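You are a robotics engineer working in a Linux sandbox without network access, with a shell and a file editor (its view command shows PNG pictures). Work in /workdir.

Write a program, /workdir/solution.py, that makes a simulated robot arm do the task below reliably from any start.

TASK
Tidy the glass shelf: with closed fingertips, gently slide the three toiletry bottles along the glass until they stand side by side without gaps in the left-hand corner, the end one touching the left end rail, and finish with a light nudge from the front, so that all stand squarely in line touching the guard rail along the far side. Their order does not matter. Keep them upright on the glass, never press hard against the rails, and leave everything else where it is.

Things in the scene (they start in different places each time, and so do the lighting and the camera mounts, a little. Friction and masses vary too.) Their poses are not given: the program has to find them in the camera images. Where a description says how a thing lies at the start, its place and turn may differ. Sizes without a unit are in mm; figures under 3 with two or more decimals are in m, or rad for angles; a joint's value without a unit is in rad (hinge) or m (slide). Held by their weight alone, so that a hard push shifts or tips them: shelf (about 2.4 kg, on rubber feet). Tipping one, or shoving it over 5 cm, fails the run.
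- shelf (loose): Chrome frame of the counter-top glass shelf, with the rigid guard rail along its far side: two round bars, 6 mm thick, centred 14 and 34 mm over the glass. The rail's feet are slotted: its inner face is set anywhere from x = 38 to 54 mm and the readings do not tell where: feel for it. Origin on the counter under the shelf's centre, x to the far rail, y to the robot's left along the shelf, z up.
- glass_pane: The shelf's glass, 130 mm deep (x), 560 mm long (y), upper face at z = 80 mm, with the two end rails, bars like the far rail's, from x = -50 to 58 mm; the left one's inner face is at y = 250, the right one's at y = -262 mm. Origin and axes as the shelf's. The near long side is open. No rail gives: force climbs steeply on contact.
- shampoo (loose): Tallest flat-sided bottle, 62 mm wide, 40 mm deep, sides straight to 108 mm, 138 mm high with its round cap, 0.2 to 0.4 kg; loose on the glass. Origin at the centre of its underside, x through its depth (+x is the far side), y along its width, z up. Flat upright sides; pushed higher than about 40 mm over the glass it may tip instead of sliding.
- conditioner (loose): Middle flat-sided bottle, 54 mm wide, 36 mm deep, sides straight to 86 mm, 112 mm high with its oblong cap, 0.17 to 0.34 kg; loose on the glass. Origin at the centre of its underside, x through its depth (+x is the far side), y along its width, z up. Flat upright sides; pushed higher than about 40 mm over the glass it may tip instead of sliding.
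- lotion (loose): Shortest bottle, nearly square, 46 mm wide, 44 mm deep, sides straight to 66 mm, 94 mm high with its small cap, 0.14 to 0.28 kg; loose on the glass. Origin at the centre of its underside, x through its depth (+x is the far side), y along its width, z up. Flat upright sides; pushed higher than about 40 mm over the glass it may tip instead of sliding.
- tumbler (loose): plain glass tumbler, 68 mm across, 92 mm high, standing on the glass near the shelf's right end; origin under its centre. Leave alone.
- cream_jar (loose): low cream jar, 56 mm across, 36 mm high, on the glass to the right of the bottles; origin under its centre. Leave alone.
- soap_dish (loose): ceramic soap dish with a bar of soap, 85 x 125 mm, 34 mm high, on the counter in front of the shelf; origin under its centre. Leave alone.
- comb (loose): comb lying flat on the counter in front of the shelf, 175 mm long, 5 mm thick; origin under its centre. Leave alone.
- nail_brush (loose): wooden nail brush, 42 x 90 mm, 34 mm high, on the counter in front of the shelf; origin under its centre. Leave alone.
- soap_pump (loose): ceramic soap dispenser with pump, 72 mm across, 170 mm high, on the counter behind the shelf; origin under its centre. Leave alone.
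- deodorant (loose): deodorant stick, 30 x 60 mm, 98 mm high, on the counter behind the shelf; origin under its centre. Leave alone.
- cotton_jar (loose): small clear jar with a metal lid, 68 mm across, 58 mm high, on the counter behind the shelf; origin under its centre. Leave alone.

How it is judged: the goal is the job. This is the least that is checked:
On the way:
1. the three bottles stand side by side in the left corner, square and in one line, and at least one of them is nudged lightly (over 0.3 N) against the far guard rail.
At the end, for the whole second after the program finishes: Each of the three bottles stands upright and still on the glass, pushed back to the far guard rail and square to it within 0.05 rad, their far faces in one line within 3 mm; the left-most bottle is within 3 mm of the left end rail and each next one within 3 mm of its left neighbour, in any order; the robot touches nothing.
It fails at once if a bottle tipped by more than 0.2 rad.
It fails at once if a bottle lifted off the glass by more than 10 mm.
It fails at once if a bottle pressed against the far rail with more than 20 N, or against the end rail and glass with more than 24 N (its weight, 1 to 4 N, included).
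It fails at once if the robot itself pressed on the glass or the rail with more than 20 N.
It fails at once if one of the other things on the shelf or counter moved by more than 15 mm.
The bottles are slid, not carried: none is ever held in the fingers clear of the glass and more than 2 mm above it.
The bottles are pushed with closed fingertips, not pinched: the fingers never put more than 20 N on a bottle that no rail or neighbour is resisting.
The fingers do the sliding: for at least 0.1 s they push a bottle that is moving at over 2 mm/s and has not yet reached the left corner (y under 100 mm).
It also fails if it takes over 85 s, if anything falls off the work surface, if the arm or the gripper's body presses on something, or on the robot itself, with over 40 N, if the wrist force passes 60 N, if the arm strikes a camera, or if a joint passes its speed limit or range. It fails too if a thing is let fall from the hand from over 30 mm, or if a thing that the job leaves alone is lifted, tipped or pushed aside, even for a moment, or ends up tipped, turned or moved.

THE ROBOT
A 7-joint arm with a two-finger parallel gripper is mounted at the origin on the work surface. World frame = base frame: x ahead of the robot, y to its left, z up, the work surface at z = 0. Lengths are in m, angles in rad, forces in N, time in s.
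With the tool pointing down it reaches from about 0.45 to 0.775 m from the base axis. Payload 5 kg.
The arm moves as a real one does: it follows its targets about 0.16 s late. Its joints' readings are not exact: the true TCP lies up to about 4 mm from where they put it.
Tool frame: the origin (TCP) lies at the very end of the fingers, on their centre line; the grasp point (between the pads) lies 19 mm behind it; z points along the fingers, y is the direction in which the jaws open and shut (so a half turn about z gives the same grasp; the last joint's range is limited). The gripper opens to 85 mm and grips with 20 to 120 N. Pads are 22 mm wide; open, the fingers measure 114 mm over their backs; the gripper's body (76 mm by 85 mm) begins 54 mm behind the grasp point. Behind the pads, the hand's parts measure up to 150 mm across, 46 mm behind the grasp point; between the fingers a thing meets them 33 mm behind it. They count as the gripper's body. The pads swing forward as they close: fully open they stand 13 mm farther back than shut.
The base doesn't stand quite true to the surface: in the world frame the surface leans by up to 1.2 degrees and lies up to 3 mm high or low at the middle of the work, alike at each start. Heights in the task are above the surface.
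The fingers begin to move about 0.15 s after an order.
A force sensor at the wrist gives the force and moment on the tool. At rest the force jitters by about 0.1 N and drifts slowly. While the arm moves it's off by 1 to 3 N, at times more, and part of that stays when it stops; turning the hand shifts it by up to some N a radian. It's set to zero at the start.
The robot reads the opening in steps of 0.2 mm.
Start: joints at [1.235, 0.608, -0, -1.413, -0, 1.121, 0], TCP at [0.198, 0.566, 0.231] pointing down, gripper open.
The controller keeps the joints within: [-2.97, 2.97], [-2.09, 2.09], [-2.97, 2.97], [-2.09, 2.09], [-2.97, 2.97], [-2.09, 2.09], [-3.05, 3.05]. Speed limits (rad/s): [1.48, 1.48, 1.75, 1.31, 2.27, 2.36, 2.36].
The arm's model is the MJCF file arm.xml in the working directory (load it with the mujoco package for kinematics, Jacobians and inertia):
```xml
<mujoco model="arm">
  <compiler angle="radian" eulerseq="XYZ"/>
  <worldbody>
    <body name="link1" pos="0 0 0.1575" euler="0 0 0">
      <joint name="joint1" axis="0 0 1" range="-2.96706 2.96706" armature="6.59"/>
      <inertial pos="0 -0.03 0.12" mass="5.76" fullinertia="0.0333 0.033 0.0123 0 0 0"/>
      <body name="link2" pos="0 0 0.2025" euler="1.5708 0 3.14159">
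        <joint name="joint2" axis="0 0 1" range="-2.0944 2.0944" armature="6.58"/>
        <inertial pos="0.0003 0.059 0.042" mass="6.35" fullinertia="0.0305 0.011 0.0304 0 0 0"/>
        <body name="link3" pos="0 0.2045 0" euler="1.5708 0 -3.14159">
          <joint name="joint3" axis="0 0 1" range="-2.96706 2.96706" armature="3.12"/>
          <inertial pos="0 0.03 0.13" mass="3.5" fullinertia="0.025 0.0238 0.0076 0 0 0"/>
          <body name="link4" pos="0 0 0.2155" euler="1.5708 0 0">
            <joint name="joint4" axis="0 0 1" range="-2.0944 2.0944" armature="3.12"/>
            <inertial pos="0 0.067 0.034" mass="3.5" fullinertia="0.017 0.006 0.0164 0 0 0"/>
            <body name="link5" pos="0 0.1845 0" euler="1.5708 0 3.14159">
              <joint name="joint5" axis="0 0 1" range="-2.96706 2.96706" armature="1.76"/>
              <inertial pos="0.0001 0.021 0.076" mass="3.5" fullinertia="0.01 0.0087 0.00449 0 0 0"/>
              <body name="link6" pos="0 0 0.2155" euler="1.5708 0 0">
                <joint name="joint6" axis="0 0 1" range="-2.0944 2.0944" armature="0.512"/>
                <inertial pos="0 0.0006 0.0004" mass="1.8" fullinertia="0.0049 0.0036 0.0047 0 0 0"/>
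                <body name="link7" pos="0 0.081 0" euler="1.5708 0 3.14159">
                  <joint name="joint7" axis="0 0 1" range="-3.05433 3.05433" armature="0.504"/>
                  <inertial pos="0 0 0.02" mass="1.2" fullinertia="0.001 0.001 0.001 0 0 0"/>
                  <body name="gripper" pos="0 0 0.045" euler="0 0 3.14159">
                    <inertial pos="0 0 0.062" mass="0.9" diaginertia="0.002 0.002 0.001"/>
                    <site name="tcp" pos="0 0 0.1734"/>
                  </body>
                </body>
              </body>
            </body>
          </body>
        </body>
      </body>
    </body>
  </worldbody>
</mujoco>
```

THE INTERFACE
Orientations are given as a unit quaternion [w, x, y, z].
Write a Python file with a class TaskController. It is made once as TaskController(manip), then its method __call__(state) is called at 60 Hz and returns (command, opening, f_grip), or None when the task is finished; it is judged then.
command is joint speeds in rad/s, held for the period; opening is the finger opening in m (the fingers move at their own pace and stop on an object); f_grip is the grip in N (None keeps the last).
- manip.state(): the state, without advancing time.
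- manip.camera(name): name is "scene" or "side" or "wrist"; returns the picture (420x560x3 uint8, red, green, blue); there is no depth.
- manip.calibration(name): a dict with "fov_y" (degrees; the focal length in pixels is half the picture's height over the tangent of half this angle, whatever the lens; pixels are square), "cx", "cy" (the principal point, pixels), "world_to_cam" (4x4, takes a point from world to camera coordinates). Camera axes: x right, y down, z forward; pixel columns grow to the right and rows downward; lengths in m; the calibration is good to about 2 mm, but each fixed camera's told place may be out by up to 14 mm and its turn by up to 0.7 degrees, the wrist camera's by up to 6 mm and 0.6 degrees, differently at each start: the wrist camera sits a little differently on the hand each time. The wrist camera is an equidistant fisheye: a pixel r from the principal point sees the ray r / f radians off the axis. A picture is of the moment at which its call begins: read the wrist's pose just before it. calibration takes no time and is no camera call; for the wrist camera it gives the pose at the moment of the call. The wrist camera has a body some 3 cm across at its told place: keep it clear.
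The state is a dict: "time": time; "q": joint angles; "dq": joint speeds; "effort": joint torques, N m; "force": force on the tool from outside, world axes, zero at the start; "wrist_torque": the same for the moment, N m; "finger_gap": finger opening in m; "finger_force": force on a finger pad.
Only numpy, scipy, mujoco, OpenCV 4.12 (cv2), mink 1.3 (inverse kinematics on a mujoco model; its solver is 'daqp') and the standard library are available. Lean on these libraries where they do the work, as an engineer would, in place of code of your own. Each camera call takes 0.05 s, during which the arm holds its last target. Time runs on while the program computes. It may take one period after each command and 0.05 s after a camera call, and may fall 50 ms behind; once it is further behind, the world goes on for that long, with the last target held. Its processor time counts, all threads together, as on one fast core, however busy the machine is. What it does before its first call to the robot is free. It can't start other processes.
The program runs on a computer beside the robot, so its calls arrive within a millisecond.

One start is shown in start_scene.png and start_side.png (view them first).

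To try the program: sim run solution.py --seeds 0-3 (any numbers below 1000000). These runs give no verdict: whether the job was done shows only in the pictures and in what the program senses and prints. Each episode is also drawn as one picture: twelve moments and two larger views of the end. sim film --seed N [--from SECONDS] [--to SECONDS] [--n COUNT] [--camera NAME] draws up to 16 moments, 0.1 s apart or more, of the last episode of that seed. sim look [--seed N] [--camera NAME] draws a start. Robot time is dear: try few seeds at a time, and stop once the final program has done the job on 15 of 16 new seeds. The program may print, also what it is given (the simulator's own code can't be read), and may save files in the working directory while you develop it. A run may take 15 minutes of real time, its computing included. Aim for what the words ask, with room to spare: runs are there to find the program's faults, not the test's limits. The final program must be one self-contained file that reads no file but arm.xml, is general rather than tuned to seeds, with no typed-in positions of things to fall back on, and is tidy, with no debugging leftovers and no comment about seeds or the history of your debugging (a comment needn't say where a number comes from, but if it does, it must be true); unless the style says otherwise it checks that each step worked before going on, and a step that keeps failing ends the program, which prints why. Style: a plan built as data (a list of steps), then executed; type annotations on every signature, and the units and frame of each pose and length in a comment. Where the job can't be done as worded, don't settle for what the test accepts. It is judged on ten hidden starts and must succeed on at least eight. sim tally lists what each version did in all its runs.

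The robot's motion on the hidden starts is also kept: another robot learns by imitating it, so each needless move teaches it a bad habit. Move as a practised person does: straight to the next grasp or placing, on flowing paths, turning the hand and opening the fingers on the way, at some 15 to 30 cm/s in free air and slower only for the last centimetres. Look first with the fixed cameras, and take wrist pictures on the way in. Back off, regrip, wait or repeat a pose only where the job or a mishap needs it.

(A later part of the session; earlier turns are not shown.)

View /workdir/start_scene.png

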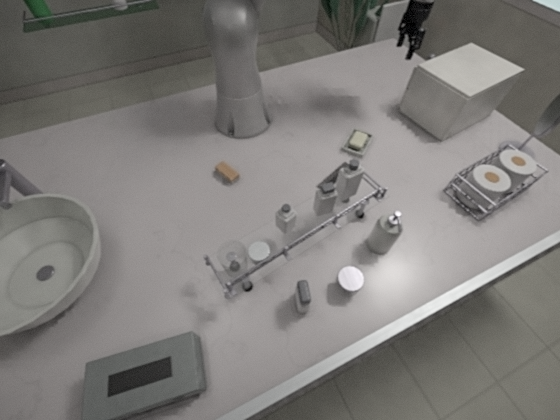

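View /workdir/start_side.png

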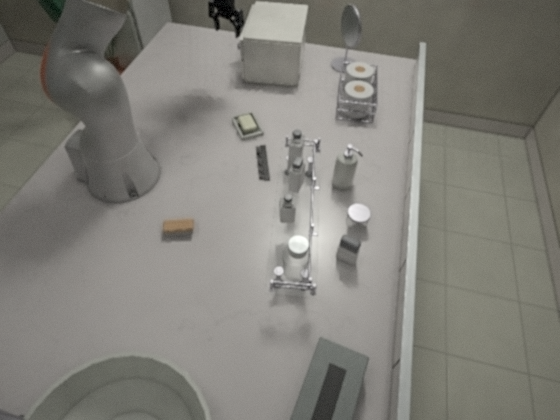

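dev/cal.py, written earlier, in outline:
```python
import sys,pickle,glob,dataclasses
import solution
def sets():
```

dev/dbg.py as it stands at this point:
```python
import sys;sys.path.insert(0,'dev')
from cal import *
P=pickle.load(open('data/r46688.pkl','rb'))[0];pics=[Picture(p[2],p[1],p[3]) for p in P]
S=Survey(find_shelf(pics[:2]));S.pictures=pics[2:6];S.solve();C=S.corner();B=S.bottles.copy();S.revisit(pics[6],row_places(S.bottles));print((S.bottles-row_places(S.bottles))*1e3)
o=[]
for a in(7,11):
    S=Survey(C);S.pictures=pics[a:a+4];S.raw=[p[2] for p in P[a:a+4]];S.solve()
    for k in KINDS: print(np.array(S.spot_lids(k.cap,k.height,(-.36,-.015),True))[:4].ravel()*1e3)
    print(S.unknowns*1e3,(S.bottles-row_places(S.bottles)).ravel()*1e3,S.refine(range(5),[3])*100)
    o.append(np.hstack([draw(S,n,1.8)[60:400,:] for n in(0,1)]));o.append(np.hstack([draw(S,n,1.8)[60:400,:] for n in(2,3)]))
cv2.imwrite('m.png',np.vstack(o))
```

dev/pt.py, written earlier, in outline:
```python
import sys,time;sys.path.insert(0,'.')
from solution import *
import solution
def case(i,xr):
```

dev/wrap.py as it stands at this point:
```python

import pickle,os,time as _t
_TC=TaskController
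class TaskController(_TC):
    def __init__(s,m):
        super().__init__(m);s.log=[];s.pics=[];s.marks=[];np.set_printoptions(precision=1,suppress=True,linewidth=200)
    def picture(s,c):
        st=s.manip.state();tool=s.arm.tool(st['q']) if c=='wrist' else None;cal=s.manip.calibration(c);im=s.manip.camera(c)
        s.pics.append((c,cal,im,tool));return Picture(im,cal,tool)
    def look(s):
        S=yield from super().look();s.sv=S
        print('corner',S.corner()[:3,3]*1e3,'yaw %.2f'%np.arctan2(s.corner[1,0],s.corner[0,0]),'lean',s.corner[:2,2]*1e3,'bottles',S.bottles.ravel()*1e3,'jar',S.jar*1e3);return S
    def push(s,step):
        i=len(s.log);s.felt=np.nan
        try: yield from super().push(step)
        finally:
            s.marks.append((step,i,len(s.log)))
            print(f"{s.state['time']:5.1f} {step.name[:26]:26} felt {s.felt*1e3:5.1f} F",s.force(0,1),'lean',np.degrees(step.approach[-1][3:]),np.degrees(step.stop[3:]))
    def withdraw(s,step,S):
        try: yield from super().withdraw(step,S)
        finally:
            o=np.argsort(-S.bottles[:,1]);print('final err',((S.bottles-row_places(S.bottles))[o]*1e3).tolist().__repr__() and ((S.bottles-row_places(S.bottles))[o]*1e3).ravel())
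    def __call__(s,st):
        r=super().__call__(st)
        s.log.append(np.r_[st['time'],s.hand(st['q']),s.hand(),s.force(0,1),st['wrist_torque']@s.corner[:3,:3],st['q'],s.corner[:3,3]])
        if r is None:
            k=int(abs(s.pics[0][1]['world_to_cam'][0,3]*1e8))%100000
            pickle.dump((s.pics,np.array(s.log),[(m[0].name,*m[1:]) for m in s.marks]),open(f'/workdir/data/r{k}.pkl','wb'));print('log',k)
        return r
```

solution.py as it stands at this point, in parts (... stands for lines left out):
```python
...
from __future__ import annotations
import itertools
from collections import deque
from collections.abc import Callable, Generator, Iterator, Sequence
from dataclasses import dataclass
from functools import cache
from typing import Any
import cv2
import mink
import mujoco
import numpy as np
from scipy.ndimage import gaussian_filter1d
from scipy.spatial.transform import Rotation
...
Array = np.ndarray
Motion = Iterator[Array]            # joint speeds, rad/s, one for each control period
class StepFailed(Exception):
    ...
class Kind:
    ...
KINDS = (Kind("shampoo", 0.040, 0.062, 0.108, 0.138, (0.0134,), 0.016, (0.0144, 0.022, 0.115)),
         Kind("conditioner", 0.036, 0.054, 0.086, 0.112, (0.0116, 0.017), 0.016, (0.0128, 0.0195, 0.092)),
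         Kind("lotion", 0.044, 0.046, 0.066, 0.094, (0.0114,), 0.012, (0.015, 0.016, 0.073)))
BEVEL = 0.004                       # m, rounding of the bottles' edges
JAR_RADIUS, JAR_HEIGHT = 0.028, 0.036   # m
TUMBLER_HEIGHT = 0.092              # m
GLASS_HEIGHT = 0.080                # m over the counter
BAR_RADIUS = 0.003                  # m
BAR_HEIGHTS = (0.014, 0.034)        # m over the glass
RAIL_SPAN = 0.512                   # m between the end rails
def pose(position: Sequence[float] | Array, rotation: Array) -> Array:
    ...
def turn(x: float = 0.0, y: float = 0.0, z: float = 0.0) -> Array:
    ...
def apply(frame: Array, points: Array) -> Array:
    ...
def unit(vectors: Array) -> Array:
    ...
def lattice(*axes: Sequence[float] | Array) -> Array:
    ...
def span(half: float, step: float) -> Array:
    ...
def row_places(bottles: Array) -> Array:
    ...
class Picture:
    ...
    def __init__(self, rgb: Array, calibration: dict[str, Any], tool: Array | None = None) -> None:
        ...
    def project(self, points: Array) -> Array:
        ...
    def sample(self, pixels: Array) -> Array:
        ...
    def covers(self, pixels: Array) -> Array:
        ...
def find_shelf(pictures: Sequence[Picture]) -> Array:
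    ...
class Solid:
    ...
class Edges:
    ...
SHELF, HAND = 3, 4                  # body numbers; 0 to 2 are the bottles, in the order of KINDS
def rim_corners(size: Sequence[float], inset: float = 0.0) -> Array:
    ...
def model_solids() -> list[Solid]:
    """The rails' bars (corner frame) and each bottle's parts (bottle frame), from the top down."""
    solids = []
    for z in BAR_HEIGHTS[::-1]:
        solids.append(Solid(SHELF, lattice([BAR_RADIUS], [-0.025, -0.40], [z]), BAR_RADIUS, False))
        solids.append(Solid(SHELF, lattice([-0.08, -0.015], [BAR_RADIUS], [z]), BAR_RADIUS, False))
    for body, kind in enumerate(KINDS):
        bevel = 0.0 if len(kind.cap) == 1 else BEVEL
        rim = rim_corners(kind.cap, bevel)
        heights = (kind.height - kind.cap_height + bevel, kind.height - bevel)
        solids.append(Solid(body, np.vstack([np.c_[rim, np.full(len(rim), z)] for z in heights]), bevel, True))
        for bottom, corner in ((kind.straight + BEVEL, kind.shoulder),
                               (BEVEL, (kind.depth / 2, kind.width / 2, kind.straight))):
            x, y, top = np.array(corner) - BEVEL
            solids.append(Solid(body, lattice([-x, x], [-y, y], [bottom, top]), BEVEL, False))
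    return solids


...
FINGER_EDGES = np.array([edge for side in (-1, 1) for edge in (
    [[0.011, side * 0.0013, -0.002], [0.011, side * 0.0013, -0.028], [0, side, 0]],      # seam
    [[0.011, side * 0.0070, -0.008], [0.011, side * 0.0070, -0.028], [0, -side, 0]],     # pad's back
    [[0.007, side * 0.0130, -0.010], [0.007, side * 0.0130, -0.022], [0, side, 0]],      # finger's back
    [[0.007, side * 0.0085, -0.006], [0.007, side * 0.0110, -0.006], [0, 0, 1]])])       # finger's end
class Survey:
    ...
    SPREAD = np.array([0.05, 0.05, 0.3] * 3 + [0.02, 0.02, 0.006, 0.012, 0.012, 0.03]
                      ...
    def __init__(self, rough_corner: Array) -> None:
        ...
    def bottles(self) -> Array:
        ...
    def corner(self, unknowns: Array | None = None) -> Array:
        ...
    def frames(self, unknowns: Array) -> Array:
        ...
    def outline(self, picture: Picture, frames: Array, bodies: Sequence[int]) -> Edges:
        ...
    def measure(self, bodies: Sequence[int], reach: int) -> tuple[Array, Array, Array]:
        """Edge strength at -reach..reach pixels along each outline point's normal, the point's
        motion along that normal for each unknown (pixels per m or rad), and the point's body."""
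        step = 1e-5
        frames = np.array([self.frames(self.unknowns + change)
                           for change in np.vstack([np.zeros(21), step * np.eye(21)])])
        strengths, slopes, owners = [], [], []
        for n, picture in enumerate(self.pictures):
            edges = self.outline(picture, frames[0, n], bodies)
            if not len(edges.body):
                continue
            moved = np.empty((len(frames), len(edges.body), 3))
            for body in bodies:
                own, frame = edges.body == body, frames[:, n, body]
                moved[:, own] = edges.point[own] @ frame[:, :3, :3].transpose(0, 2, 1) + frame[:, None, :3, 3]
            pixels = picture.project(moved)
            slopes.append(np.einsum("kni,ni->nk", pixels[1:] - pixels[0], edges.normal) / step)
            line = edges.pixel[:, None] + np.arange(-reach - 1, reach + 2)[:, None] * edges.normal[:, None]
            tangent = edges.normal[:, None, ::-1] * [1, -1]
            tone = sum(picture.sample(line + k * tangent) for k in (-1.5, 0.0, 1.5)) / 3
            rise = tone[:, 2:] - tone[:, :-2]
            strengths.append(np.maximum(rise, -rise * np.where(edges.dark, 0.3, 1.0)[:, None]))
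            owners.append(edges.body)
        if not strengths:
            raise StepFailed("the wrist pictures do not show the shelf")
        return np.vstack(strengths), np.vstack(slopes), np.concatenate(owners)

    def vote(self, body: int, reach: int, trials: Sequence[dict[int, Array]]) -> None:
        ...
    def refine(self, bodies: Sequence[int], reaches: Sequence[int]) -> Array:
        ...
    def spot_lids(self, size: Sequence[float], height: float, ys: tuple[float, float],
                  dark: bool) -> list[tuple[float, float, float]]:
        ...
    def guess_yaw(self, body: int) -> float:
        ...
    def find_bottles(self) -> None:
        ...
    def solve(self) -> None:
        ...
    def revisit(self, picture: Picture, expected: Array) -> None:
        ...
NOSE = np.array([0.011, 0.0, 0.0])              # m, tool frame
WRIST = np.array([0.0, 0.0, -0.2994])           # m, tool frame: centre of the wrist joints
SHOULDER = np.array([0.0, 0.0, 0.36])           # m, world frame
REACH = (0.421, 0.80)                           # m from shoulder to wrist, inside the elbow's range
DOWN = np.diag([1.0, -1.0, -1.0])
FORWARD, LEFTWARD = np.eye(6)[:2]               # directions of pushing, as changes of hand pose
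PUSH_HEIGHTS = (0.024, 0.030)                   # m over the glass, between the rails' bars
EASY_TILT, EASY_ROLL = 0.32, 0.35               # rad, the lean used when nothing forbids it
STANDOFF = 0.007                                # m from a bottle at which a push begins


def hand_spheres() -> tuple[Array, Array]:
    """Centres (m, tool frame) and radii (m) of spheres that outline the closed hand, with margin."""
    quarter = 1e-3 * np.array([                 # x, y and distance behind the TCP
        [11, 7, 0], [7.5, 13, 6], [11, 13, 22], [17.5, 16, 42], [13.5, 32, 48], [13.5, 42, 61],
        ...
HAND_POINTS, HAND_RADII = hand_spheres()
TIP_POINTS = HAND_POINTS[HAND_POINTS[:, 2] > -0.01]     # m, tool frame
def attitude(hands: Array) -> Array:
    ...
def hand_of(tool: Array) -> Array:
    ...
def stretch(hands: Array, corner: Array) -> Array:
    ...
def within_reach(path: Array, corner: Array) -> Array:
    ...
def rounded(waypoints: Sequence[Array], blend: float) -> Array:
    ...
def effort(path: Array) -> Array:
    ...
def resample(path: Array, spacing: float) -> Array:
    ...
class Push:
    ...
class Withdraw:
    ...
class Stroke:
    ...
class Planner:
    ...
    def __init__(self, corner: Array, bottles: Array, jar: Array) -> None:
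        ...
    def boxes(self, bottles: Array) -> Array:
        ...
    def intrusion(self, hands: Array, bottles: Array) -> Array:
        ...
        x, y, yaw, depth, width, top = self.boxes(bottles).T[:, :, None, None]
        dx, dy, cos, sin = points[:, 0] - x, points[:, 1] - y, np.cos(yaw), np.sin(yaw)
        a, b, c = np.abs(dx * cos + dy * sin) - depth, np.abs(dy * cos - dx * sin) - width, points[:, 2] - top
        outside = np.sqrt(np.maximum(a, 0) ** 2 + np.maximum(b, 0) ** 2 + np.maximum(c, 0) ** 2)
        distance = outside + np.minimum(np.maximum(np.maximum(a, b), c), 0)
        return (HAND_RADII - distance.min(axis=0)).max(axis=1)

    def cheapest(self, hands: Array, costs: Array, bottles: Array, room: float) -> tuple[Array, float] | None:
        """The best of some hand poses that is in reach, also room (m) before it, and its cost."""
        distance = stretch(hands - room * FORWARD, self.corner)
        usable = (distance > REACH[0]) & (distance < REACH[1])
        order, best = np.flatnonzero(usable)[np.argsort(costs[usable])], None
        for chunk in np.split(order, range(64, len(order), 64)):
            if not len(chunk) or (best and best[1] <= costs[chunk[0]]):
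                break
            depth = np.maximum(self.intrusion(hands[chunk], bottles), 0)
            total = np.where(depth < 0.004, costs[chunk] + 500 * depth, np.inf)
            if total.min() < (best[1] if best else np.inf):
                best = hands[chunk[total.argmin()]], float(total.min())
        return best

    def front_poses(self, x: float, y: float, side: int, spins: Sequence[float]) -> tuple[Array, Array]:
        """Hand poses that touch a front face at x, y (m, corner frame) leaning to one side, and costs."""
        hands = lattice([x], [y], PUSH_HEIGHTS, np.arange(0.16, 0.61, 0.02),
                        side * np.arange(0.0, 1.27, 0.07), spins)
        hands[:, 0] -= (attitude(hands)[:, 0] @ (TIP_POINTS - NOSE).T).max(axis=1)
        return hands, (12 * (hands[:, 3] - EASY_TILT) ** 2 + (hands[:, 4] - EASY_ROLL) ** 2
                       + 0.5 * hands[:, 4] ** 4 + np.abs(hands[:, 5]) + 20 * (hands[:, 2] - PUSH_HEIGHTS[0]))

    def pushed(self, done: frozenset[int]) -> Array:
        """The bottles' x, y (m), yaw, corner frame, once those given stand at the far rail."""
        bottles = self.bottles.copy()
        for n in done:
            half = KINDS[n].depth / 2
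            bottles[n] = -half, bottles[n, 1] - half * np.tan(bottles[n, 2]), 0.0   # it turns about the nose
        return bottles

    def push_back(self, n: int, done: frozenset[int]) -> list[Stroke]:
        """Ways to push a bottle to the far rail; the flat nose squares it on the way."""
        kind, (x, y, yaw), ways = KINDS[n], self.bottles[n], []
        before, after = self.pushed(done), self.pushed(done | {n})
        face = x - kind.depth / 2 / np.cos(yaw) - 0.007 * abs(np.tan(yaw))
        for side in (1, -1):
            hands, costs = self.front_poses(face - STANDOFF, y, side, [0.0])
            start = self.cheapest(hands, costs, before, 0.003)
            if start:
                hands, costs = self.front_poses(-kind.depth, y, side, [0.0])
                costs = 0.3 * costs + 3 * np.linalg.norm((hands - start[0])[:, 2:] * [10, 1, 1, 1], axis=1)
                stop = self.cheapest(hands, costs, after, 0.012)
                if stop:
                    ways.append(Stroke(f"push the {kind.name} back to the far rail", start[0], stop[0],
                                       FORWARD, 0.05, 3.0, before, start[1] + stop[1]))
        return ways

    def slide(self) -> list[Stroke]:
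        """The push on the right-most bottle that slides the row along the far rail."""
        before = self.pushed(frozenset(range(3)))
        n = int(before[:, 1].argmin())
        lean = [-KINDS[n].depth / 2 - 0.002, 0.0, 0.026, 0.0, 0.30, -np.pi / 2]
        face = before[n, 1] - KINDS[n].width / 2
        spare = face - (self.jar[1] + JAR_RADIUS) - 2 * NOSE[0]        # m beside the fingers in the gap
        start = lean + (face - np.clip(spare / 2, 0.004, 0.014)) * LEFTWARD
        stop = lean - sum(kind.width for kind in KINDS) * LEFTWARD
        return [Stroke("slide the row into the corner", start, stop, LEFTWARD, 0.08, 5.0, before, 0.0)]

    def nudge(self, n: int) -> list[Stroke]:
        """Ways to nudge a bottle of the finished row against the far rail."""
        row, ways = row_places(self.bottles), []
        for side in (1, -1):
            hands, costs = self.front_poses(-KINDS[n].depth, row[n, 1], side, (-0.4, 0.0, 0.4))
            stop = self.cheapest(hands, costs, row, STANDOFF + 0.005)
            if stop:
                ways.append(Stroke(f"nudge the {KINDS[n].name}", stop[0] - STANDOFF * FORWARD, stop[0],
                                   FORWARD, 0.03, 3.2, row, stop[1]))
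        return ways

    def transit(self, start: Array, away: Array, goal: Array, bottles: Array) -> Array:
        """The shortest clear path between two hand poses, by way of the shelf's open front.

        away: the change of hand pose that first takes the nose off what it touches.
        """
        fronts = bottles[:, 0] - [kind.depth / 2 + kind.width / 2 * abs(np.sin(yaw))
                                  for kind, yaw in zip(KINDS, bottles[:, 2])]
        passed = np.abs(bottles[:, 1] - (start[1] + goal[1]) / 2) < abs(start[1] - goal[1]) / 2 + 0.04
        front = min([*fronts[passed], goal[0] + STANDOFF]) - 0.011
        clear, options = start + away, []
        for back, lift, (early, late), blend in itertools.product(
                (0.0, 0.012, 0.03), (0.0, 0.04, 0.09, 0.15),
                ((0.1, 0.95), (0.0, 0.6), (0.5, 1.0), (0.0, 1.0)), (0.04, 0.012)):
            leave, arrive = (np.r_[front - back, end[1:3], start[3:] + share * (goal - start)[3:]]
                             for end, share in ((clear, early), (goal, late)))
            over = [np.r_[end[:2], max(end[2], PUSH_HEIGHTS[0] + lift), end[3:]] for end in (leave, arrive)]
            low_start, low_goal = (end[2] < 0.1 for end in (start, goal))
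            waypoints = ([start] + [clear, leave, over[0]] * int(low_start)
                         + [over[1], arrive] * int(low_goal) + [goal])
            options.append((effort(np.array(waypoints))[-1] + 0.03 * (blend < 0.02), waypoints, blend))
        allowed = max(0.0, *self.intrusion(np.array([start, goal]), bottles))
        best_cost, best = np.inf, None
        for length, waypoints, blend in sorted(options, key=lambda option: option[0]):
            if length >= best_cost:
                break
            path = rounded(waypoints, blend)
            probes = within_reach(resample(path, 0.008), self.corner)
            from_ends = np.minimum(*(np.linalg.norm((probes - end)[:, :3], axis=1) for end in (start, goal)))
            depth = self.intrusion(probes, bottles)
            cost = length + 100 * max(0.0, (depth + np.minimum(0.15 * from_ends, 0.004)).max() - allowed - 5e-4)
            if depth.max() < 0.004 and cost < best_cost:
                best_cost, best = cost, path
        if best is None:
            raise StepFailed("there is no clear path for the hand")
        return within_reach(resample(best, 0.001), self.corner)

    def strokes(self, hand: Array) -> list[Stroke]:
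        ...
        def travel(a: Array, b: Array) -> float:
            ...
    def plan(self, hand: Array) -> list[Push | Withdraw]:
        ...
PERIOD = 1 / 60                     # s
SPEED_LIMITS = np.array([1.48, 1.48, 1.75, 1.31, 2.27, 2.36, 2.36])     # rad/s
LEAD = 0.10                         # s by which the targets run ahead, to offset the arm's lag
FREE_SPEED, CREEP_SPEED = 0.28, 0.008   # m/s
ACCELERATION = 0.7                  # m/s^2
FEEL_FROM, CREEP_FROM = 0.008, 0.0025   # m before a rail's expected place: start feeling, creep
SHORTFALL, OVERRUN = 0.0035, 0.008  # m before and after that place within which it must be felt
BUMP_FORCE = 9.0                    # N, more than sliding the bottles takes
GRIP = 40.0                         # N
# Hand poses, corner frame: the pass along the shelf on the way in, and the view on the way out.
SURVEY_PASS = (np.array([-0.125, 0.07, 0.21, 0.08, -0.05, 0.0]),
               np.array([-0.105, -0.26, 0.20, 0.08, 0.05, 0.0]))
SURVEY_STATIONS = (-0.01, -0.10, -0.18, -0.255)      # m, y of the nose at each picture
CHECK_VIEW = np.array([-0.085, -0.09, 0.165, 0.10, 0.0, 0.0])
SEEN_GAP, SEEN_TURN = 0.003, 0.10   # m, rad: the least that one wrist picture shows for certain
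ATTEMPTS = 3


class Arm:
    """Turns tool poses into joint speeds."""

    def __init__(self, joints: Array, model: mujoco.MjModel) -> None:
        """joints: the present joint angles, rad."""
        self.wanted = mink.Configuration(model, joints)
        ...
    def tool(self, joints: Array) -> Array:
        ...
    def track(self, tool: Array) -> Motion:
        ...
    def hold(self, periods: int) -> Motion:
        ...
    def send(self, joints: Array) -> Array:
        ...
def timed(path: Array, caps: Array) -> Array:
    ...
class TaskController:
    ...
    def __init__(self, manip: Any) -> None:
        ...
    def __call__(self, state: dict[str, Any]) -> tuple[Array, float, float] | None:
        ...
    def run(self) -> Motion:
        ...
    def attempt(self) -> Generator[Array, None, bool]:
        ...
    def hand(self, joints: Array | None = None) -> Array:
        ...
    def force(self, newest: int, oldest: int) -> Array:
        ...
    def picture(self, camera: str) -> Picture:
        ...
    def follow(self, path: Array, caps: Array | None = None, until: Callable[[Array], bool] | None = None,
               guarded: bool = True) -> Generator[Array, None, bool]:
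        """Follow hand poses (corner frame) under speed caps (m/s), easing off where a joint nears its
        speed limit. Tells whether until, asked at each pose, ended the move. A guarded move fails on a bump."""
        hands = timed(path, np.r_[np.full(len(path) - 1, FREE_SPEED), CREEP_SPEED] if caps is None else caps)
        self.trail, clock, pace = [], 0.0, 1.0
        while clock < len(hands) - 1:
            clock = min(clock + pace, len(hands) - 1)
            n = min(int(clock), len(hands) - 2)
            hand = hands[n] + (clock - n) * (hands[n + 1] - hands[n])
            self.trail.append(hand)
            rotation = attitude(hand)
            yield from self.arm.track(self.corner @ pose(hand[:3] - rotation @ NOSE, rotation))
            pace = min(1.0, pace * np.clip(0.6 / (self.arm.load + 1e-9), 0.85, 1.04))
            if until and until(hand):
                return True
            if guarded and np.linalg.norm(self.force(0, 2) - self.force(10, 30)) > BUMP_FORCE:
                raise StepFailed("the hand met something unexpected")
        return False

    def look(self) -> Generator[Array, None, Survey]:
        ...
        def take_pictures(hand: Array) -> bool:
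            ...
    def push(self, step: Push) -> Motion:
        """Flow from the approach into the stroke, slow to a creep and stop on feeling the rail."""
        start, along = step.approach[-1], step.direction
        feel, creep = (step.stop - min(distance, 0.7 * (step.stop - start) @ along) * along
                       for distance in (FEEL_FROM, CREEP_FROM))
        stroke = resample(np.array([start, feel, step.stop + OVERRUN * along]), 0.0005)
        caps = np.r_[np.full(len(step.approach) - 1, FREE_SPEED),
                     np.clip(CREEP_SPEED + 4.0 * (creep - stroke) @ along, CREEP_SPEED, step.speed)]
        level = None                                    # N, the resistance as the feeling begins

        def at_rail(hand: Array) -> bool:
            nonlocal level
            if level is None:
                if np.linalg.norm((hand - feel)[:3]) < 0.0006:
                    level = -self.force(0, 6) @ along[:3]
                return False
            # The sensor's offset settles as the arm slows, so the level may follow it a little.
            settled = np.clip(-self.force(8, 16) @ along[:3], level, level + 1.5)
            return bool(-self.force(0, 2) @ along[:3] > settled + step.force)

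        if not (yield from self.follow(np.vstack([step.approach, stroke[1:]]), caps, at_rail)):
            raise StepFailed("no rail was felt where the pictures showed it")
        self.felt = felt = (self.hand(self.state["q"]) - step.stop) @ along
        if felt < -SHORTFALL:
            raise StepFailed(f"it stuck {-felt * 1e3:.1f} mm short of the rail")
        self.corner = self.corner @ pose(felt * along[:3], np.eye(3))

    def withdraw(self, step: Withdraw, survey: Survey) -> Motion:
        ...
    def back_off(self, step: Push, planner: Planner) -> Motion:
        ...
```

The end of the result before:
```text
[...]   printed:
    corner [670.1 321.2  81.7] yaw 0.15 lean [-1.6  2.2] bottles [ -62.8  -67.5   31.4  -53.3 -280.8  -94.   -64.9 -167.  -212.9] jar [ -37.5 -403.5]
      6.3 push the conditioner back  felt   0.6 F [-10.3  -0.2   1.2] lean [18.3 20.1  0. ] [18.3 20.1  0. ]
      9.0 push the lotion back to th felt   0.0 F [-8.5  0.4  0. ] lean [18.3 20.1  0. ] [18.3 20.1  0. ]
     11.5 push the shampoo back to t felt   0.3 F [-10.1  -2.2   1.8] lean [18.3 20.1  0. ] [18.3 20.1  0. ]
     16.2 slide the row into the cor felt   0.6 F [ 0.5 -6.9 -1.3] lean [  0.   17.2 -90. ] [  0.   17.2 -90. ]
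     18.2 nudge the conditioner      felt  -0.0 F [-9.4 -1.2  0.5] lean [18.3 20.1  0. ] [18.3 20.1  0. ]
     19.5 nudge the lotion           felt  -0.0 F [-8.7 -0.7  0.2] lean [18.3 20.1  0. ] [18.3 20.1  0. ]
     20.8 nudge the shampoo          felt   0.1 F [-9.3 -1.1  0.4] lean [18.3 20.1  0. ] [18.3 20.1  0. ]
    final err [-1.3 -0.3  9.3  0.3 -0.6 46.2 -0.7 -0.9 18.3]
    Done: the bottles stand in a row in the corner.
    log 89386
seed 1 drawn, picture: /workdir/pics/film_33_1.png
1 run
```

```bash
cd /workdir; export OMP_NUM_THREADS=1; cat > dev/rail.py <<'E'
import sys;sys.path.insert(0,'dev')
from cal import *
def evalall(show=False):
    o=[];E=[]
    for f in sorted(glob.glob('data/r*')):
        P,L,M=pickle.load(open(f,'rb'));pics=[Picture(p[2],p[1],p[3]) for p in P[:6]]
        S=Survey(find_shelf(pics[:2]));S.pictures=pics[2:6];S.raw=[p[2] for p in P[2:6]];S.solve();C=S.corner()
        t=[apply(np.linalg.inv(C),L[b+1,-3:]) for n,a,b in M[:4] if b+1<len(L)];e=[np.mean([x[0] for x in t[:3]])*1e3,t[3][1]*1e3];E.append(e)
        if show:
            print(f,np.array(e),C[:3,2]*1e3,C[2,3]*1e3,S.unknowns[15:]*1e3)
            F=S.frames(S.unknowns);row=[]
            for n in range(4):
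                c=S.pictures[n].project(apply(F[n,3],np.array([-.045,0,.024])))
                row.append(cv2.getRectSubPix(draw(S,n,4),(200,560),tuple(c*4)))
            o.append(np.hstack(row))
    print('mean',np.mean(E,0),'std',np.std(E,0).round(2).tolist())
    if show:
        o+=[o[0]*0]*(len(o)%2);cv2.imwrite('m.png',np.vstack([np.hstack(o[i:i+2]) for i in range(0,min(len(o),8),2)]))
if __name__=='__main__': evalall(True)
E
python dev/rail.py
```

View /workdir/m.png

```text
data/r13379.pkl [-0.4 -3.3] [  -1.5    2.3 1000. ] 78.82053341036541 [-1.3 -1.4  0.8  0.6  1.1  2.4]
data/r15740.pkl [ 0.8 -0.9] [-14.4   7.6 999.9] 79.90705018310567 [-1.  -0.5 -3.   3.4  4.5 -1.2]
data/r19163.pkl [2.  0.6] [  -4.8    7.  1000. ] 81.72417352270702 [-1.3 -1.7  1.5  2.   3.3 -8.3]
data/r19709.pkl [0.5 0. ] [  -5.9   -1.  1000. ] 81.31199174929459 [ 1.4 -3.8  0.1  2.3 -1.1  2.4]
data/r46688.pkl [1.  1.4] [-10.5  -0.3 999.9] 79.99124998551106 [ 0.2  4.5 -0.5  0.9  1.2  3.6]
data/r59.pkl [ 1.9 -0. ] [-13.4  -4.2 999.9] 80.38597392842554 [-1.6 -1.4 -1.   3.6 -2.1 -2.1]
data/r89386.pkl [0.7 0.6] [  -1.6    2.2 1000. ] 81.6627552581108 [-4.8  2.7 -1.6 -1.7  1.1 -6. ]
mean [ 0.9 -0.2] std [0.76, 1.4]
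```

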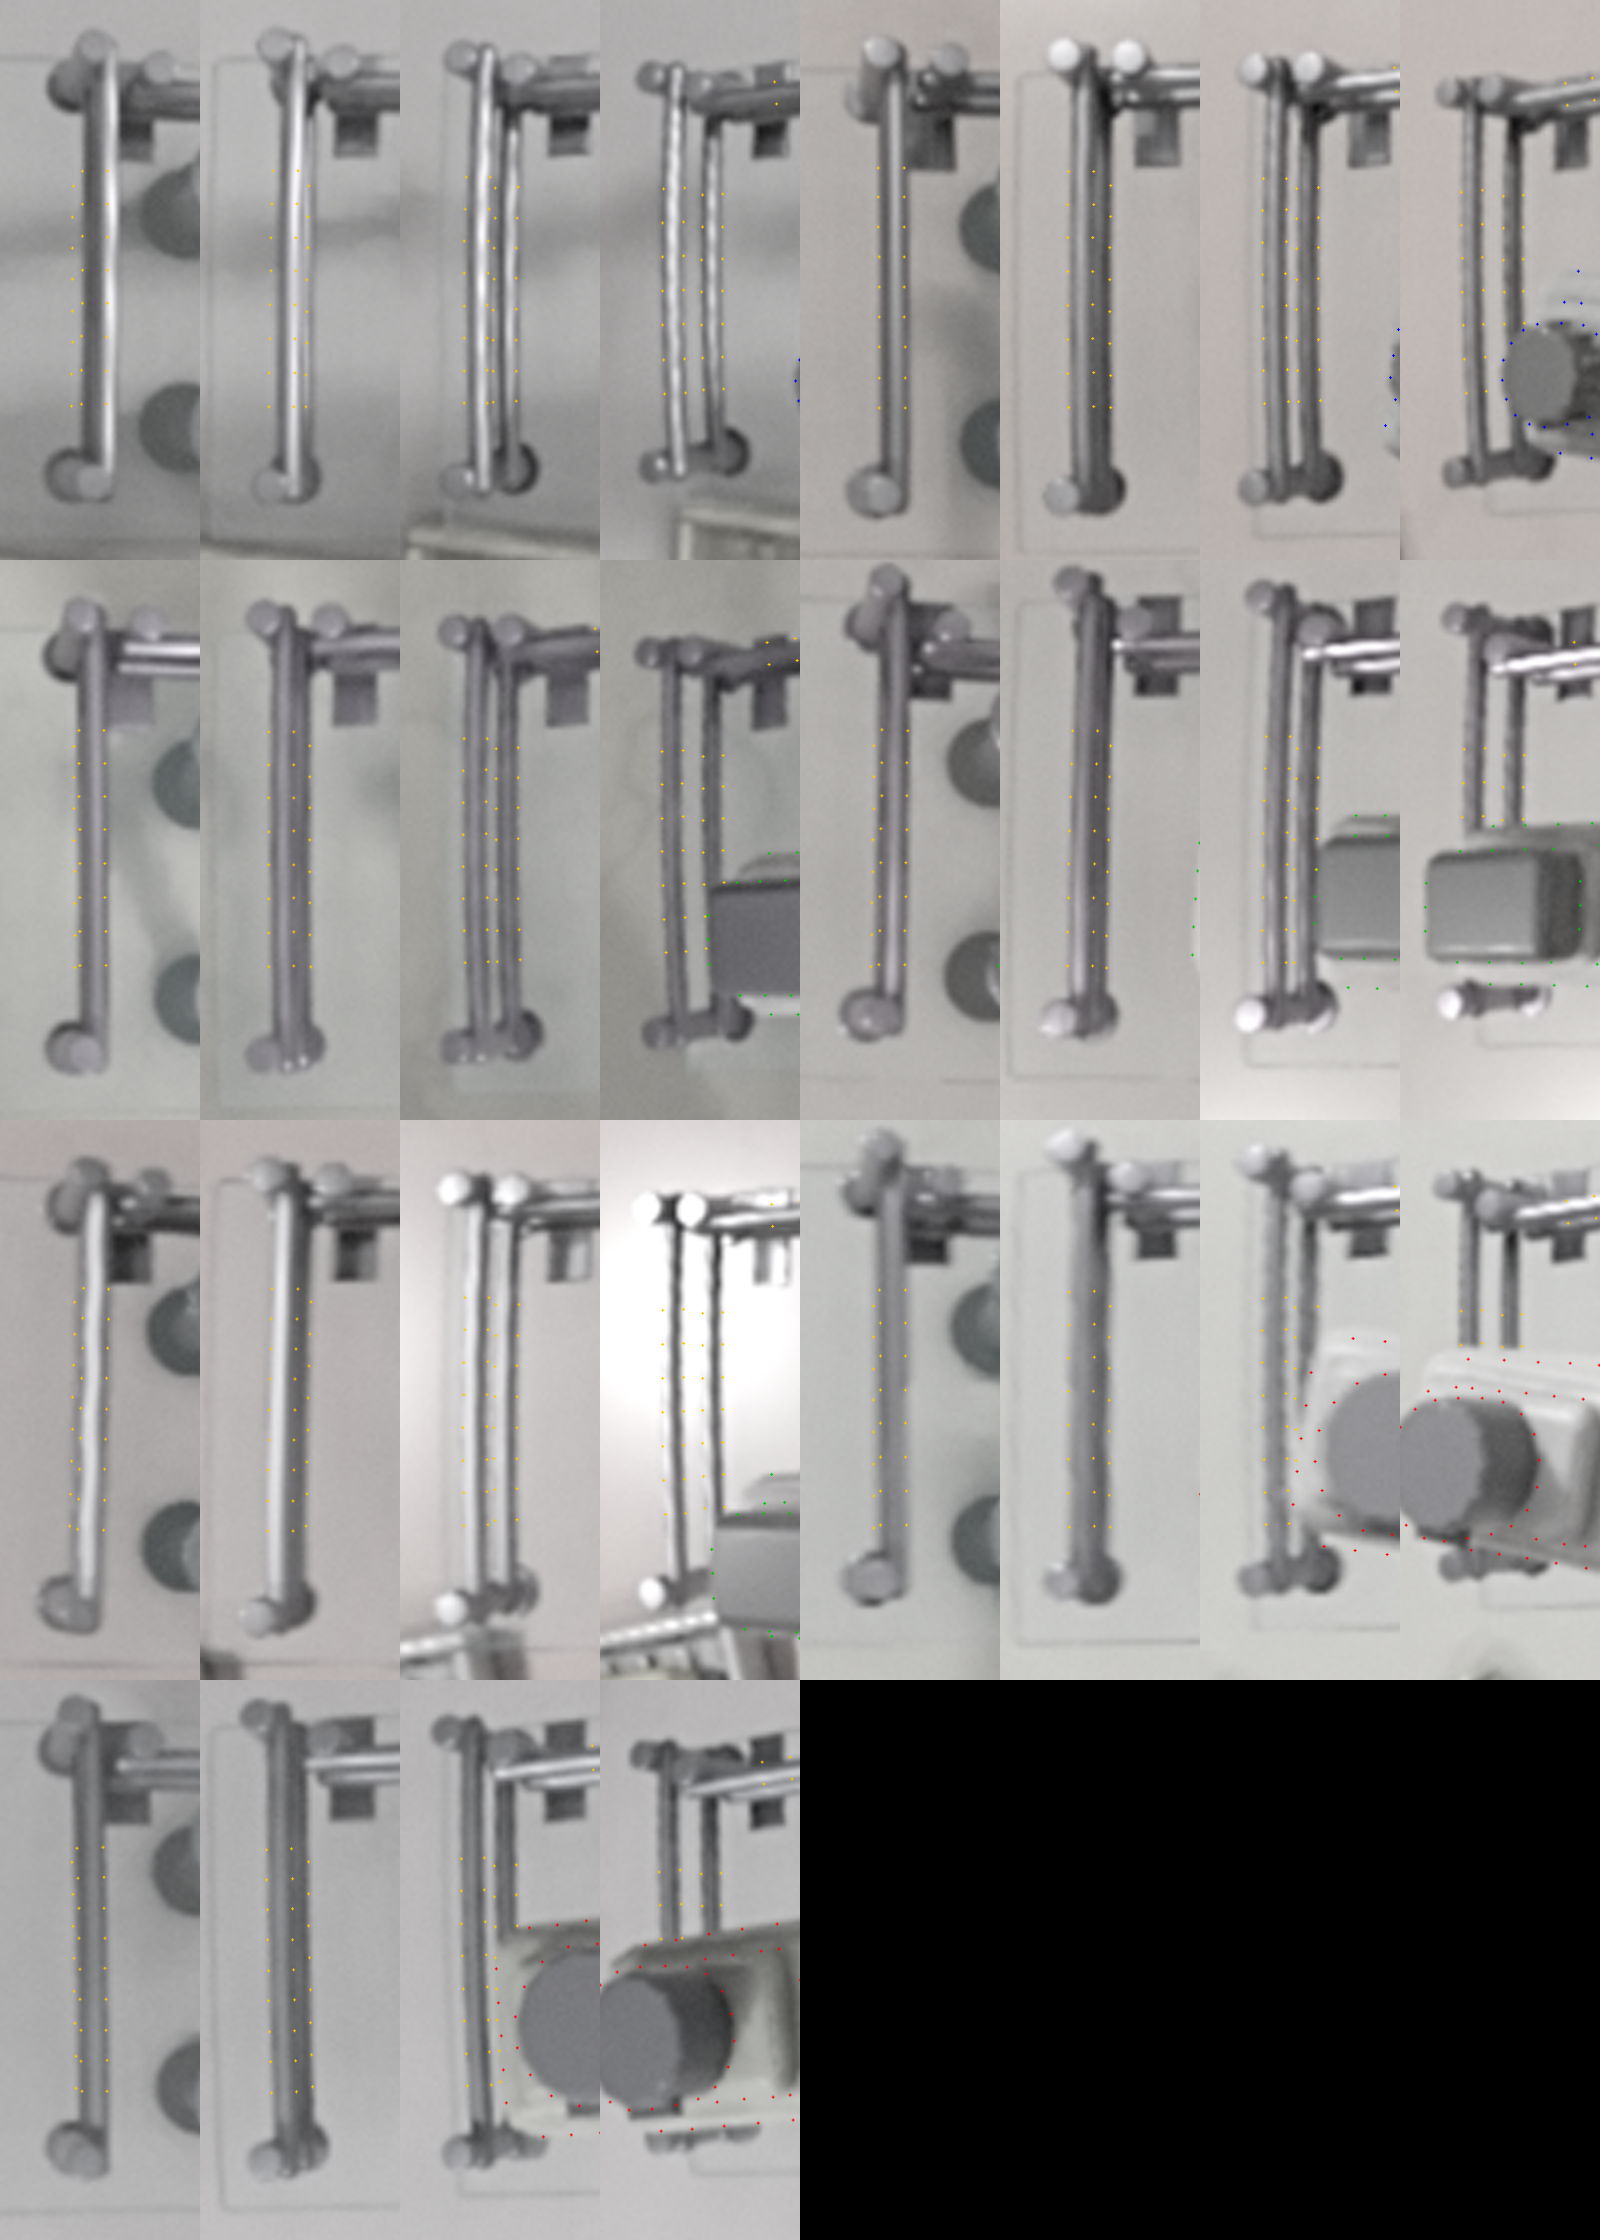

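```bash
cd /workdir; export OMP_NUM_THREADS=1; python - <<'E'
s=open('solution.py').read()
def sub(a,b):
    global s
    assert a in s,a
    s=s.replace(a,b)
sub("np.arange(-reach - 1, reach + 2)[:, None]","np.arange(-reach - 1, reach + 5)[:, None]")
sub('''            strengths.append(np.maximum(rise, -rise * np.where(edges.dark, 0.3, 1.0)[:, None]))
''','''            strength = np.maximum(rise, -rise * np.where(edges.dark, 0.3, 1.0)[:, None])
            # A chrome bar's outline has plain background beyond it, which a glint on the bar has not.
            beyond = (strength[:, 2:-1] + strength[:, 3:]) / 2 * (edges.body == SHELF)[:, None]
            strengths.append(strength[:, :-3] / (1 + (beyond / BY) ** 2))
''')
sub('''        solids.append(Solid(SHELF, lattice([-0.08, -0.015], [BAR_RADIUS], [z]), BAR_RADIUS, False))
''','''        for y in (BAR_RADIUS, -RAIL_SPAN - BAR_RADIUS)[:NE]:
            solids.append(Solid(SHELF, lattice([-0.08, -0.015], [y], [z]), BAR_RADIUS, False))
''')
sub("ATTEMPTS = 3\n","ATTEMPTS = 3\nBY=.15;NE=2\n")
open('solution.py','w').write(s)
E
cat > dev/dbg.py <<'E'
import sys;sys.path.insert(0,'dev')
from rail import *
for ne in(1,2):
  for by in(99,.3,.15,.08):
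    solution.BY=by;solution.NE=ne;print(ne,by,end=' ');evalall()
solution.BY=.15;evalall(True)
E
python dev/dbg.py
```

```text
1 99 mean [ 0.9 -0.2] std [0.76, 1.4]
1 0.3 mean [0.9 0.1] std [0.58, 1.14]
1 0.15 mean [1.  0.2] std [0.59, 0.99]
1 0.08 mean [1.  0.3] std [0.64, 0.87]
2 99 mean [ 1.  -0.3] std [0.66, 1.64]
2 0.3 mean [0.9 0. ] std [0.6, 1.48]
2 0.15 mean [1.1 0.3] std [0.54, 1.15]
2 0.08 mean [1.  0.3] std [0.66, 0.99]
data/r13379.pkl [ 0.3 -1.2] [  -3.5    2.9 1000. ] 80.01455839441878 [-1.  -1.4  0.6  1.2 -1.7  1.6]
data/r15740.pkl [ 0.9 -1.3] [-11.1  -5.7 999.9] 81.14755385534671 [-1.1 -0.7 -2.8  2.2  6.  -0.3]
data/r19163.pkl [2.  0.8] [  -2.     7.6 1000. ] 81.68873689465323 [-1.3 -1.8  1.5  1.6  3.  -8.5]
data/r19709.pkl [0.8 0.8] [  -5.     8.2 1000. ] 80.65016925565199 [ 1.5 -3.8 -0.2  2.3 -2.6  2.4]
data/r46688.pkl [1.1 2.2] [-11.    0.5 999.9] 80.2129822471547 [ 0.2  4.5 -0.5  0.8  1.1  3. ]
data/r59.pkl [1.7 0.8] [  -8.2    3.7 1000. ] 79.51616492325029 [-1.4 -1.6 -1.3  2.3 -4.1 -2.3]
data/r89386.pkl [ 0.8 -0.2] [   3.8   -8.  1000. ] 82.17256369131617 [-4.9  2.7 -1.4 -1.9  2.3 -5.4]
mean [1.1 0.3] std [0.54, 1.15]
```

```bash
cd /workdir; export OMP_NUM_THREADS=1; python - <<'E'
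s=open('solution.py').read()
def sub(a,b):
    global s
    assert a in s,a
    s=s.replace(a,b)
sub("BY=.15;NE=2\n","");sub("beyond / BY","beyond / 0.1")
sub('''        for y in (BAR_RADIUS, -RAIL_SPAN - BAR_RADIUS)[:NE]:
            solids.append(Solid(SHELF, lattice([-0.08, -0.015], [y], [z]), BAR_RADIUS, False))
''','''        solids.append(Solid(SHELF, lattice([-0.08, -0.015], [BAR_RADIUS], [z]), BAR_RADIUS, False))
''')
sub("if np.linalg.norm((hand - feel)[:3]) < 0.0006:","if (hand - feel) @ along >= 0 and np.linalg.norm((hand - feel)[:3]) < 0.002:")
sub('''            if guarded and np.linalg.norm(self.force(0, 2) - self.force(10, 30)) > BUMP_FORCE:
''','''            released = len(self.trail) > 10             # by then the last push's force has gone
            if guarded and released and np.linalg.norm(self.force(0, 2) - self.force(10, 30)) > BUMP_FORCE:
''')
sub("self.felt = felt =","felt =")
sub('''        start = lean + (face - np.clip(spare / 2, 0.004, 0.014)) * LEFTWARD
''','''        start = lean + (face - np.clip((spare - 0.003) / 2, 0.003, 0.014)) * LEFTWARD
        if spare < 0.018:
            start[2] = BAR_HEIGHTS[1]                   # higher up, the leaning fingers clear the jar's rim
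''')
open('solution.py','w').write(s)
s=open('dev/wrap.py').read()
s=s.replace("i=len(s.log);s.felt=np.nan","i=len(s.log);c0=s.corner.copy()").replace("            s.marks.append(","            s.felt=(np.linalg.inv(c0)@s.corner)[:3,3]@step.direction[:3];s.marks.append(")
s=s.replace("""print(f"{s.state['time']:5.1f} {step.name[:26]:26} felt {s.felt*1e3:5.1f} F",s.force(0,1),'lean',np.degrees(step.approach[-1][3:]),np.degrees(step.stop[3:]))""","""print(f"{step.name.split()[0]}-{step.name.split()[2][0]} {s.felt*1e3:.1f} ({np.degrees(step.approach[-1][3]):.0f}/{np.degrees(step.approach[-1][4]):.0f})",end='; ')""")
open('dev/wrap.py','w').write(s)
E
cat > dev/dbg.py <<'E'
import sys;sys.path.insert(0,'dev')
from pt import *
from multiprocessing import Pool
def one(a):
    i,xr,tight=a
    C,B,d,o=case(i,xr);jar=np.array([-.035,-.40])
    if tight: B[o[2],1:]=-.305,.28;jar[1]=-.397
    P=Planner(C,B,jar);t=time.time()
    try: S=P.plan(within_reach(SURVEY_PASS[1][None],C)[0])
    except StepFailed as e: return (a,np.array(d),o,str(e))
    t=time.time()-t;worst=0;st=1
    for s in S[:-1]:
        p=resample(np.array([s.approach[-1],s.stop]),.003);st=min(st,stretch(p,C).min());worst=max(worst,P.intrusion(s.approach[::3],s.bottles).max())
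    r=simulate(C,S) if i%5==0 else 'err 0 '
    return (t,worst,st,float(r.split()[1]))
for xr,tight,n in(((.44,.50),0,200),((.5,.70),0,80),((.44,.6),1,80)):
    R=Pool(4).map(one,[(i,xr,tight) for i in range(100,100+n)]);bad=[r for r in R if isinstance(r[3],str)];ok=np.array([r for r in R if not isinstance(r[3],str)])
    print(xr,tight,len(bad),'of',n,'t',ok[:,0].max(),'intr',np.percentile(ok[:,1],[50,90,100])*1e3,'stretch',ok[:,2].min(),'ikerr',ok[:,3].max())
    for b in bad[:10]:print('  ',b)
E
python dev/dbg.py
```

```text
(0.44, 0.5) 0 0 of 200 t 0.31918883323669434 intr [0.   0.55 3.82] stretch 0.4231893965383163 ikerr 0.2
(0.5, 0.7) 0 0 of 80 t 0.2638211250305176 intr [0.   0.   3.68] stretch 0.42374228547649145 ikerr 0.1
(0.44, 0.6) 1 2 of 80 t 0.3505518436431885 intr [0.   0.05 3.9 ] stretch 0.42314607303165463 ikerr 0.1
   ((107, (0.44, 0.6), 1), array([ 0.54, -0.09,  0.  ]), array([2, 1, 0]), 'there is no clear path for the hand')
   ((151, (0.44, 0.6), 1), array([ 0.52, -0.13,  0.08]), array([0, 1, 2]), 'there is no clear path for the hand')
```

```bash
cd /workdir; export OMP_NUM_THREADS=1; cat > dev/dbg2.py <<'E'
import sys;sys.path.insert(0,'dev')
from pt import *
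from multiprocessing import Pool
def who(P,h,B):
    bx=P.boxes(B);r=[];f=P.boxes
    for b in bx: P.boxes=lambda _:b[None];r.append(P.intrusion(h[None],B)[0])
    P.boxes=f;return int(np.argmax(r))
def one(a):
    i,xr,tight=a
    C,B,d,o=case(i,xr);jar=np.array([-.035,-.40]);out=[]
    if tight: B[o[2],1:]=-.305,.28;jar[1]=-.397
    P=Planner(C,B,jar);hand=within_reach(SURVEY_PASS[1][None],C)[0];away=np.zeros(6)
    for s in P.strokes(hand):
        try:
            p=P.transit(hand,away,s.start,s.before);x=P.intrusion(p,s.before);k=x.argmax()
            if x[k]>.002: out.append(f'{i} {np.array(d)} {s.name} {x[k]*1e3:.1f} at {k}/{len(p)} box {who(P,p[k],s.before)} {p[k][:3]*1e3} {np.degrees(p[k][3:])} from {np.degrees(hand[3:])} to {np.degrees(s.start[3:])}')
        except StepFailed: out.append(f'{i} FAIL {s.name} {P.intrusion(np.array([hand,s.start]),s.before)*1e3} {hand} {s.start}')
        hand,away=s.stop,-0.008*LEFTWARD*(s.direction@LEFTWARD)
    return out
for xr,tight,n in(((.44,.50),0,200),((.5,.70),0,80),((.44,.6),1,80)):
    print(xr);[print(x) for r in Pool(4).map(one,[(i,xr,tight) for i in range(100,100+n)]) for x in r]
E
python dev/dbg2.py
```

```text
(0.44, 0.5)
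111 [ 0.45 -0.19  0.  ] nudge the lotion 3.9 at 131/134 box 7 [-52.83 -23.    30.  ] [ 9.35 44.21  0.  ] from [17.19 48.13  0.  ] to [ 9.17 44.12  0.  ]
150 [0.44 0.06 0.1 ] nudge the lotion 2.1 at 0/70 box 11 [ -36. -135.   30.] [ 11.46 -16.04   0.  ] from [ 11.46 -16.04   0.  ] to [ 13.75 -12.03   0.  ]
152 [ 0.45 -0.16 -0.16] nudge the shampoo 2.2 at 0/75 box 8 [-36. -89.  24.] [9.17 0.   0.  ] from [9.17 0.   0.  ] to [12.61 -4.01  0.  ]
247 [ 0.49 -0.01  0.04] push the lotion back to the far rail 3.8 at 21/207 box 11 [ -56.93 -173.52   24.  ] [12.67 43.76  0.  ] from [12.61 44.12  0.  ] to [14.9  32.09  0.  ]
266 [ 0.45 -0.1   0.15] nudge the shampoo 2.6 at 0/450 box 11 [-36. -89.  30.] [19.48 64.17  0.  ] from [19.48 64.17  0.  ] to [ 12.61 -40.11   0.  ]
285 [ 0.44 -0.17  0.17] nudge the lotion 3.8 at 474/509 box 2 [-56.79 -23.    24.  ] [  4.29 -51.46 -21.14] from [17.19 52.14  0.  ] to [  9.17 -60.16 -22.92]
286 [ 0.47  0.   -0.15] slide the row into the corner 2.3 at 0/326 box 7 [ -36.   -295.94   30.  ] [  9.17 -24.06   0.  ] from [  9.17 -24.06   0.  ] to [  0.    17.19 -90.  ]
297 [ 0.44 -0.16 -0.07] nudge the shampoo 2.0 at 0/96 box 5 [-36. -89.  30.] [ 14.9  -40.11   0.  ] from [ 14.9  -40.11   0.  ] to [ 12.61 -24.06   0.  ]
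(0.5, 0.7)
162 [ 0.51 -0.17  0.05] push the lotion back to the far rail 3.8 at 5/198 box 11 [-40.75 -67.16  24.  ] [12.75 31.71  0.  ] from [12.61 32.09  0.  ] to [17.19 20.05  0.  ]
(0.44, 0.6)
107 FAIL push the lotion back to the far rail [ 0.   -6.97] [-0.04 -0.19  0.02  0.3   0.35  0.  ] [-0.11 -0.08  0.02  0.18  0.35  0.  ]
111 [ 0.46 -0.19  0.  ] push the lotion back to the far rail 4.3 at 10/173 box 5 [ -45.99 -172.08   24.  ] [14.9  32.09  0.  ] from [14.9  32.09  0.  ] to [10.31 48.13  0.  ]
151 FAIL push the conditioner back to the far rail [ 0.02 -6.94] [-0.04 -0.07  0.02  0.24  0.7   0.  ] [-0.11 -0.2   0.02  0.28  0.42  0.  ]
```

```bash
cd /workdir; export OMP_NUM_THREADS=1; python - <<'E'
s=open('solution.py').read()
def rep(a,b,new):
    global s
    i=s.index(a);j=s.index(b,i) if b else len(s);s=s[:i]+new+s[j:]
def sub(a,b):
    global s
    assert a in s,a
    s=s.replace(a,b)
rep("    def cheapest","    def front_poses",'''    def cheapest(self, hands: Array, costs: Array, scenes: Sequence[tuple[Array, Array]],
                 room: float) -> tuple[Array, float] | None:
        """The best of some hand poses, and its cost. It must be in reach from room (m) before it, and
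        clear in each scene: a change of the pose, and where the bottles are then."""
        distance = stretch(hands - room * FORWARD, self.corner)
        usable = (distance > REACH[0]) & (distance < REACH[1])
        order, best = np.flatnonzero(usable)[np.argsort(costs[usable])], None
        for chunk in np.split(order, range(32, len(order), 48)):
            if not len(chunk) or (best and best[1] <= costs[chunk[0]]):
                break
            depth = np.zeros(len(chunk))
            for change, bottles in scenes:
                depth = np.maximum(depth, self.intrusion(hands[chunk] + change, bottles))
                chunk, depth = chunk[depth < LEEWAY], depth[depth < LEEWAY]
                if not len(chunk):
                    break
            for hand, total in zip(hands[chunk], costs[chunk] + 500 * depth):
                if not best or total < best[1]:
                    best = hand, float(total)
        return best

''')
rep("    def push_back","    def slide",'''    def push_back(self, n: int, done: frozenset[int]) -> list[Stroke]:
        """Ways to push a bottle to the far rail; the flat nose squares it on the way."""
        kind, (x, y, yaw), ways = KINDS[n], self.bottles[n], []
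        before, after = self.pushed(done), self.pushed(done | {n})
        begin = x - kind.depth / 2 / np.cos(yaw) - 0.007 * abs(np.tan(yaw)) - STANDOFF
        travel = (-kind.depth - begin) * FORWARD

        def scenes(end: float, shares: Sequence[float]) -> list[tuple[Array, Array]]:
            return [((share - end) * travel, before + share * (after - before)) for share in shares]

        for side in (1, -1):
            hands, costs = self.front_poses(begin, y, side, [0.0])
            start = self.cheapest(hands, costs, scenes(0.0, (0.0, 0.25, 0.5)), 0.003)
            if not start:
                continue
            hands, costs = self.front_poses(-kind.depth, y, side, [0.0])
            costs = 0.3 * costs + 3 * np.linalg.norm((hands - start[0])[:, 2:] * [10, 1, 1, 1], axis=1)
            stop = self.cheapest(hands, costs, scenes(1.0, (1.0, 0.75, 0.5)), 0.012)
            if not stop:
                continue
            depth = max(self.intrusion((start[0] + share * (stop[0] - start[0]))[None],
                                       before + share * (after - before))[0] for share in (0.3, 0.5, 0.7))
            if depth < LEEWAY:
                ways.append(Stroke(f"push the {kind.name} back to the far rail", start[0], stop[0],
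                                   FORWARD, 0.05, 3.0, before, start[1] + stop[1] + 500 * max(depth, 0.0)))
        return ways

''')
sub("self.cheapest(hands, costs, row, STANDOFF + 0.005)","self.cheapest(hands, costs, [(np.zeros(6), row)], STANDOFF + 0.005)")
sub("if depth.max() < 0.004 and cost","if depth.max() < 1.5 * LEEWAY and cost")
sub("STANDOFF = 0.007 ","LEEWAY = 0.004                                  # m of the hand's margin that a tight spot may use up\nSTANDOFF = 0.007 ")
open('solution.py','w').write(s)
E
python dev/dbg2.py; python dev/dbg.py
```

```text
(0.44, 0.5)
(0.44, 0.5) 0 6 of 200 t 0.4384138584136963 intr [0.   0.46 3.99] stretch 0.4231893965383163 ikerr 0.2
   ((129, (0.44, 0.5), 0), array([ 0.46, -0.17,  0.14]), array([2, 0, 1]), "the arm cannot reach a bottle's front without fouling something")
   ((141, (0.44, 0.5), 0), array([ 0.48,  0.08, -0.18]), array([2, 0, 1]), "the arm cannot reach a bottle's front without fouling something")
   ((143, (0.44, 0.5), 0), array([0.46, 0.07, 0.  ]), array([2, 0, 1]), "the arm cannot reach a bottle's front without fouling something")
   ((156, (0.44, 0.5), 0), array([ 0.45, -0.25, -0.14]), array([1, 0, 2]), "the arm cannot reach a bottle's front without fouling something")
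   ((171, (0.44, 0.5), 0), array([0.45, 0.  , 0.02]), array([1, 0, 2]), "the arm cannot reach a bottle's front without fouling something")
   ((207, (0.44, 0.5), 0), array([ 0.46, -0.09,  0.14]), array([2, 1, 0]), "the arm cannot reach a bottle's front without fouling something")
(0.5, 0.7) 0 0 of 80 t 0.2511022090911865 intr [0.   0.   1.03] stretch 0.42374228547649145 ikerr 0.1
(0.44, 0.6) 1 2 of 80 t 0.34159064292907715 intr [0.   0.01 1.4 ] stretch 0.42339848157626436 ikerr 0.1
   ((126, (0.44, 0.6), 1), array([ 0.44,  0.06, -0.16]), array([2, 1, 0]), "the arm cannot reach a bottle's front without fouling something")
   ((173, (0.44, 0.6), 1), array([ 0.45, -0.08, -0.08]), array([1, 2, 0]), "the arm cannot reach a bottle's front without fouling something")
multiprocessing.pool.RemoteTraceback: 
"""
Traceback (most recent call last):
  File "/workdir/dev/dbg2.py", line 13, in one
    for s in P.strokes(hand):
             ~~~~~~~~~^^^^^^
  File "/workdir/solution.py", line 759, in strokes
    raise StepFailed("the arm cannot reach a bottle's front without fouling something")
solution.StepFailed: the arm cannot reach a bottle's front without fouling something
"""

The above exception was the direct cause of the following exception:

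Traceback (most recent call last):
  File "/workdir/dev/dbg2.py", line 21, in <module>
    print(xr);[print(x) for r in Pool(4).map(one,[(i,xr,tight) for i in range(100,100+n)]) for x in r]
                                 ~~~~~~~~~~~^^^^^^^^^^^^^^^^^^^^^^^^^^^^^^^^^^^^^^^^^^^^^^
solution.StepFailed: the arm cannot reach a bottle's front without fouling something
```

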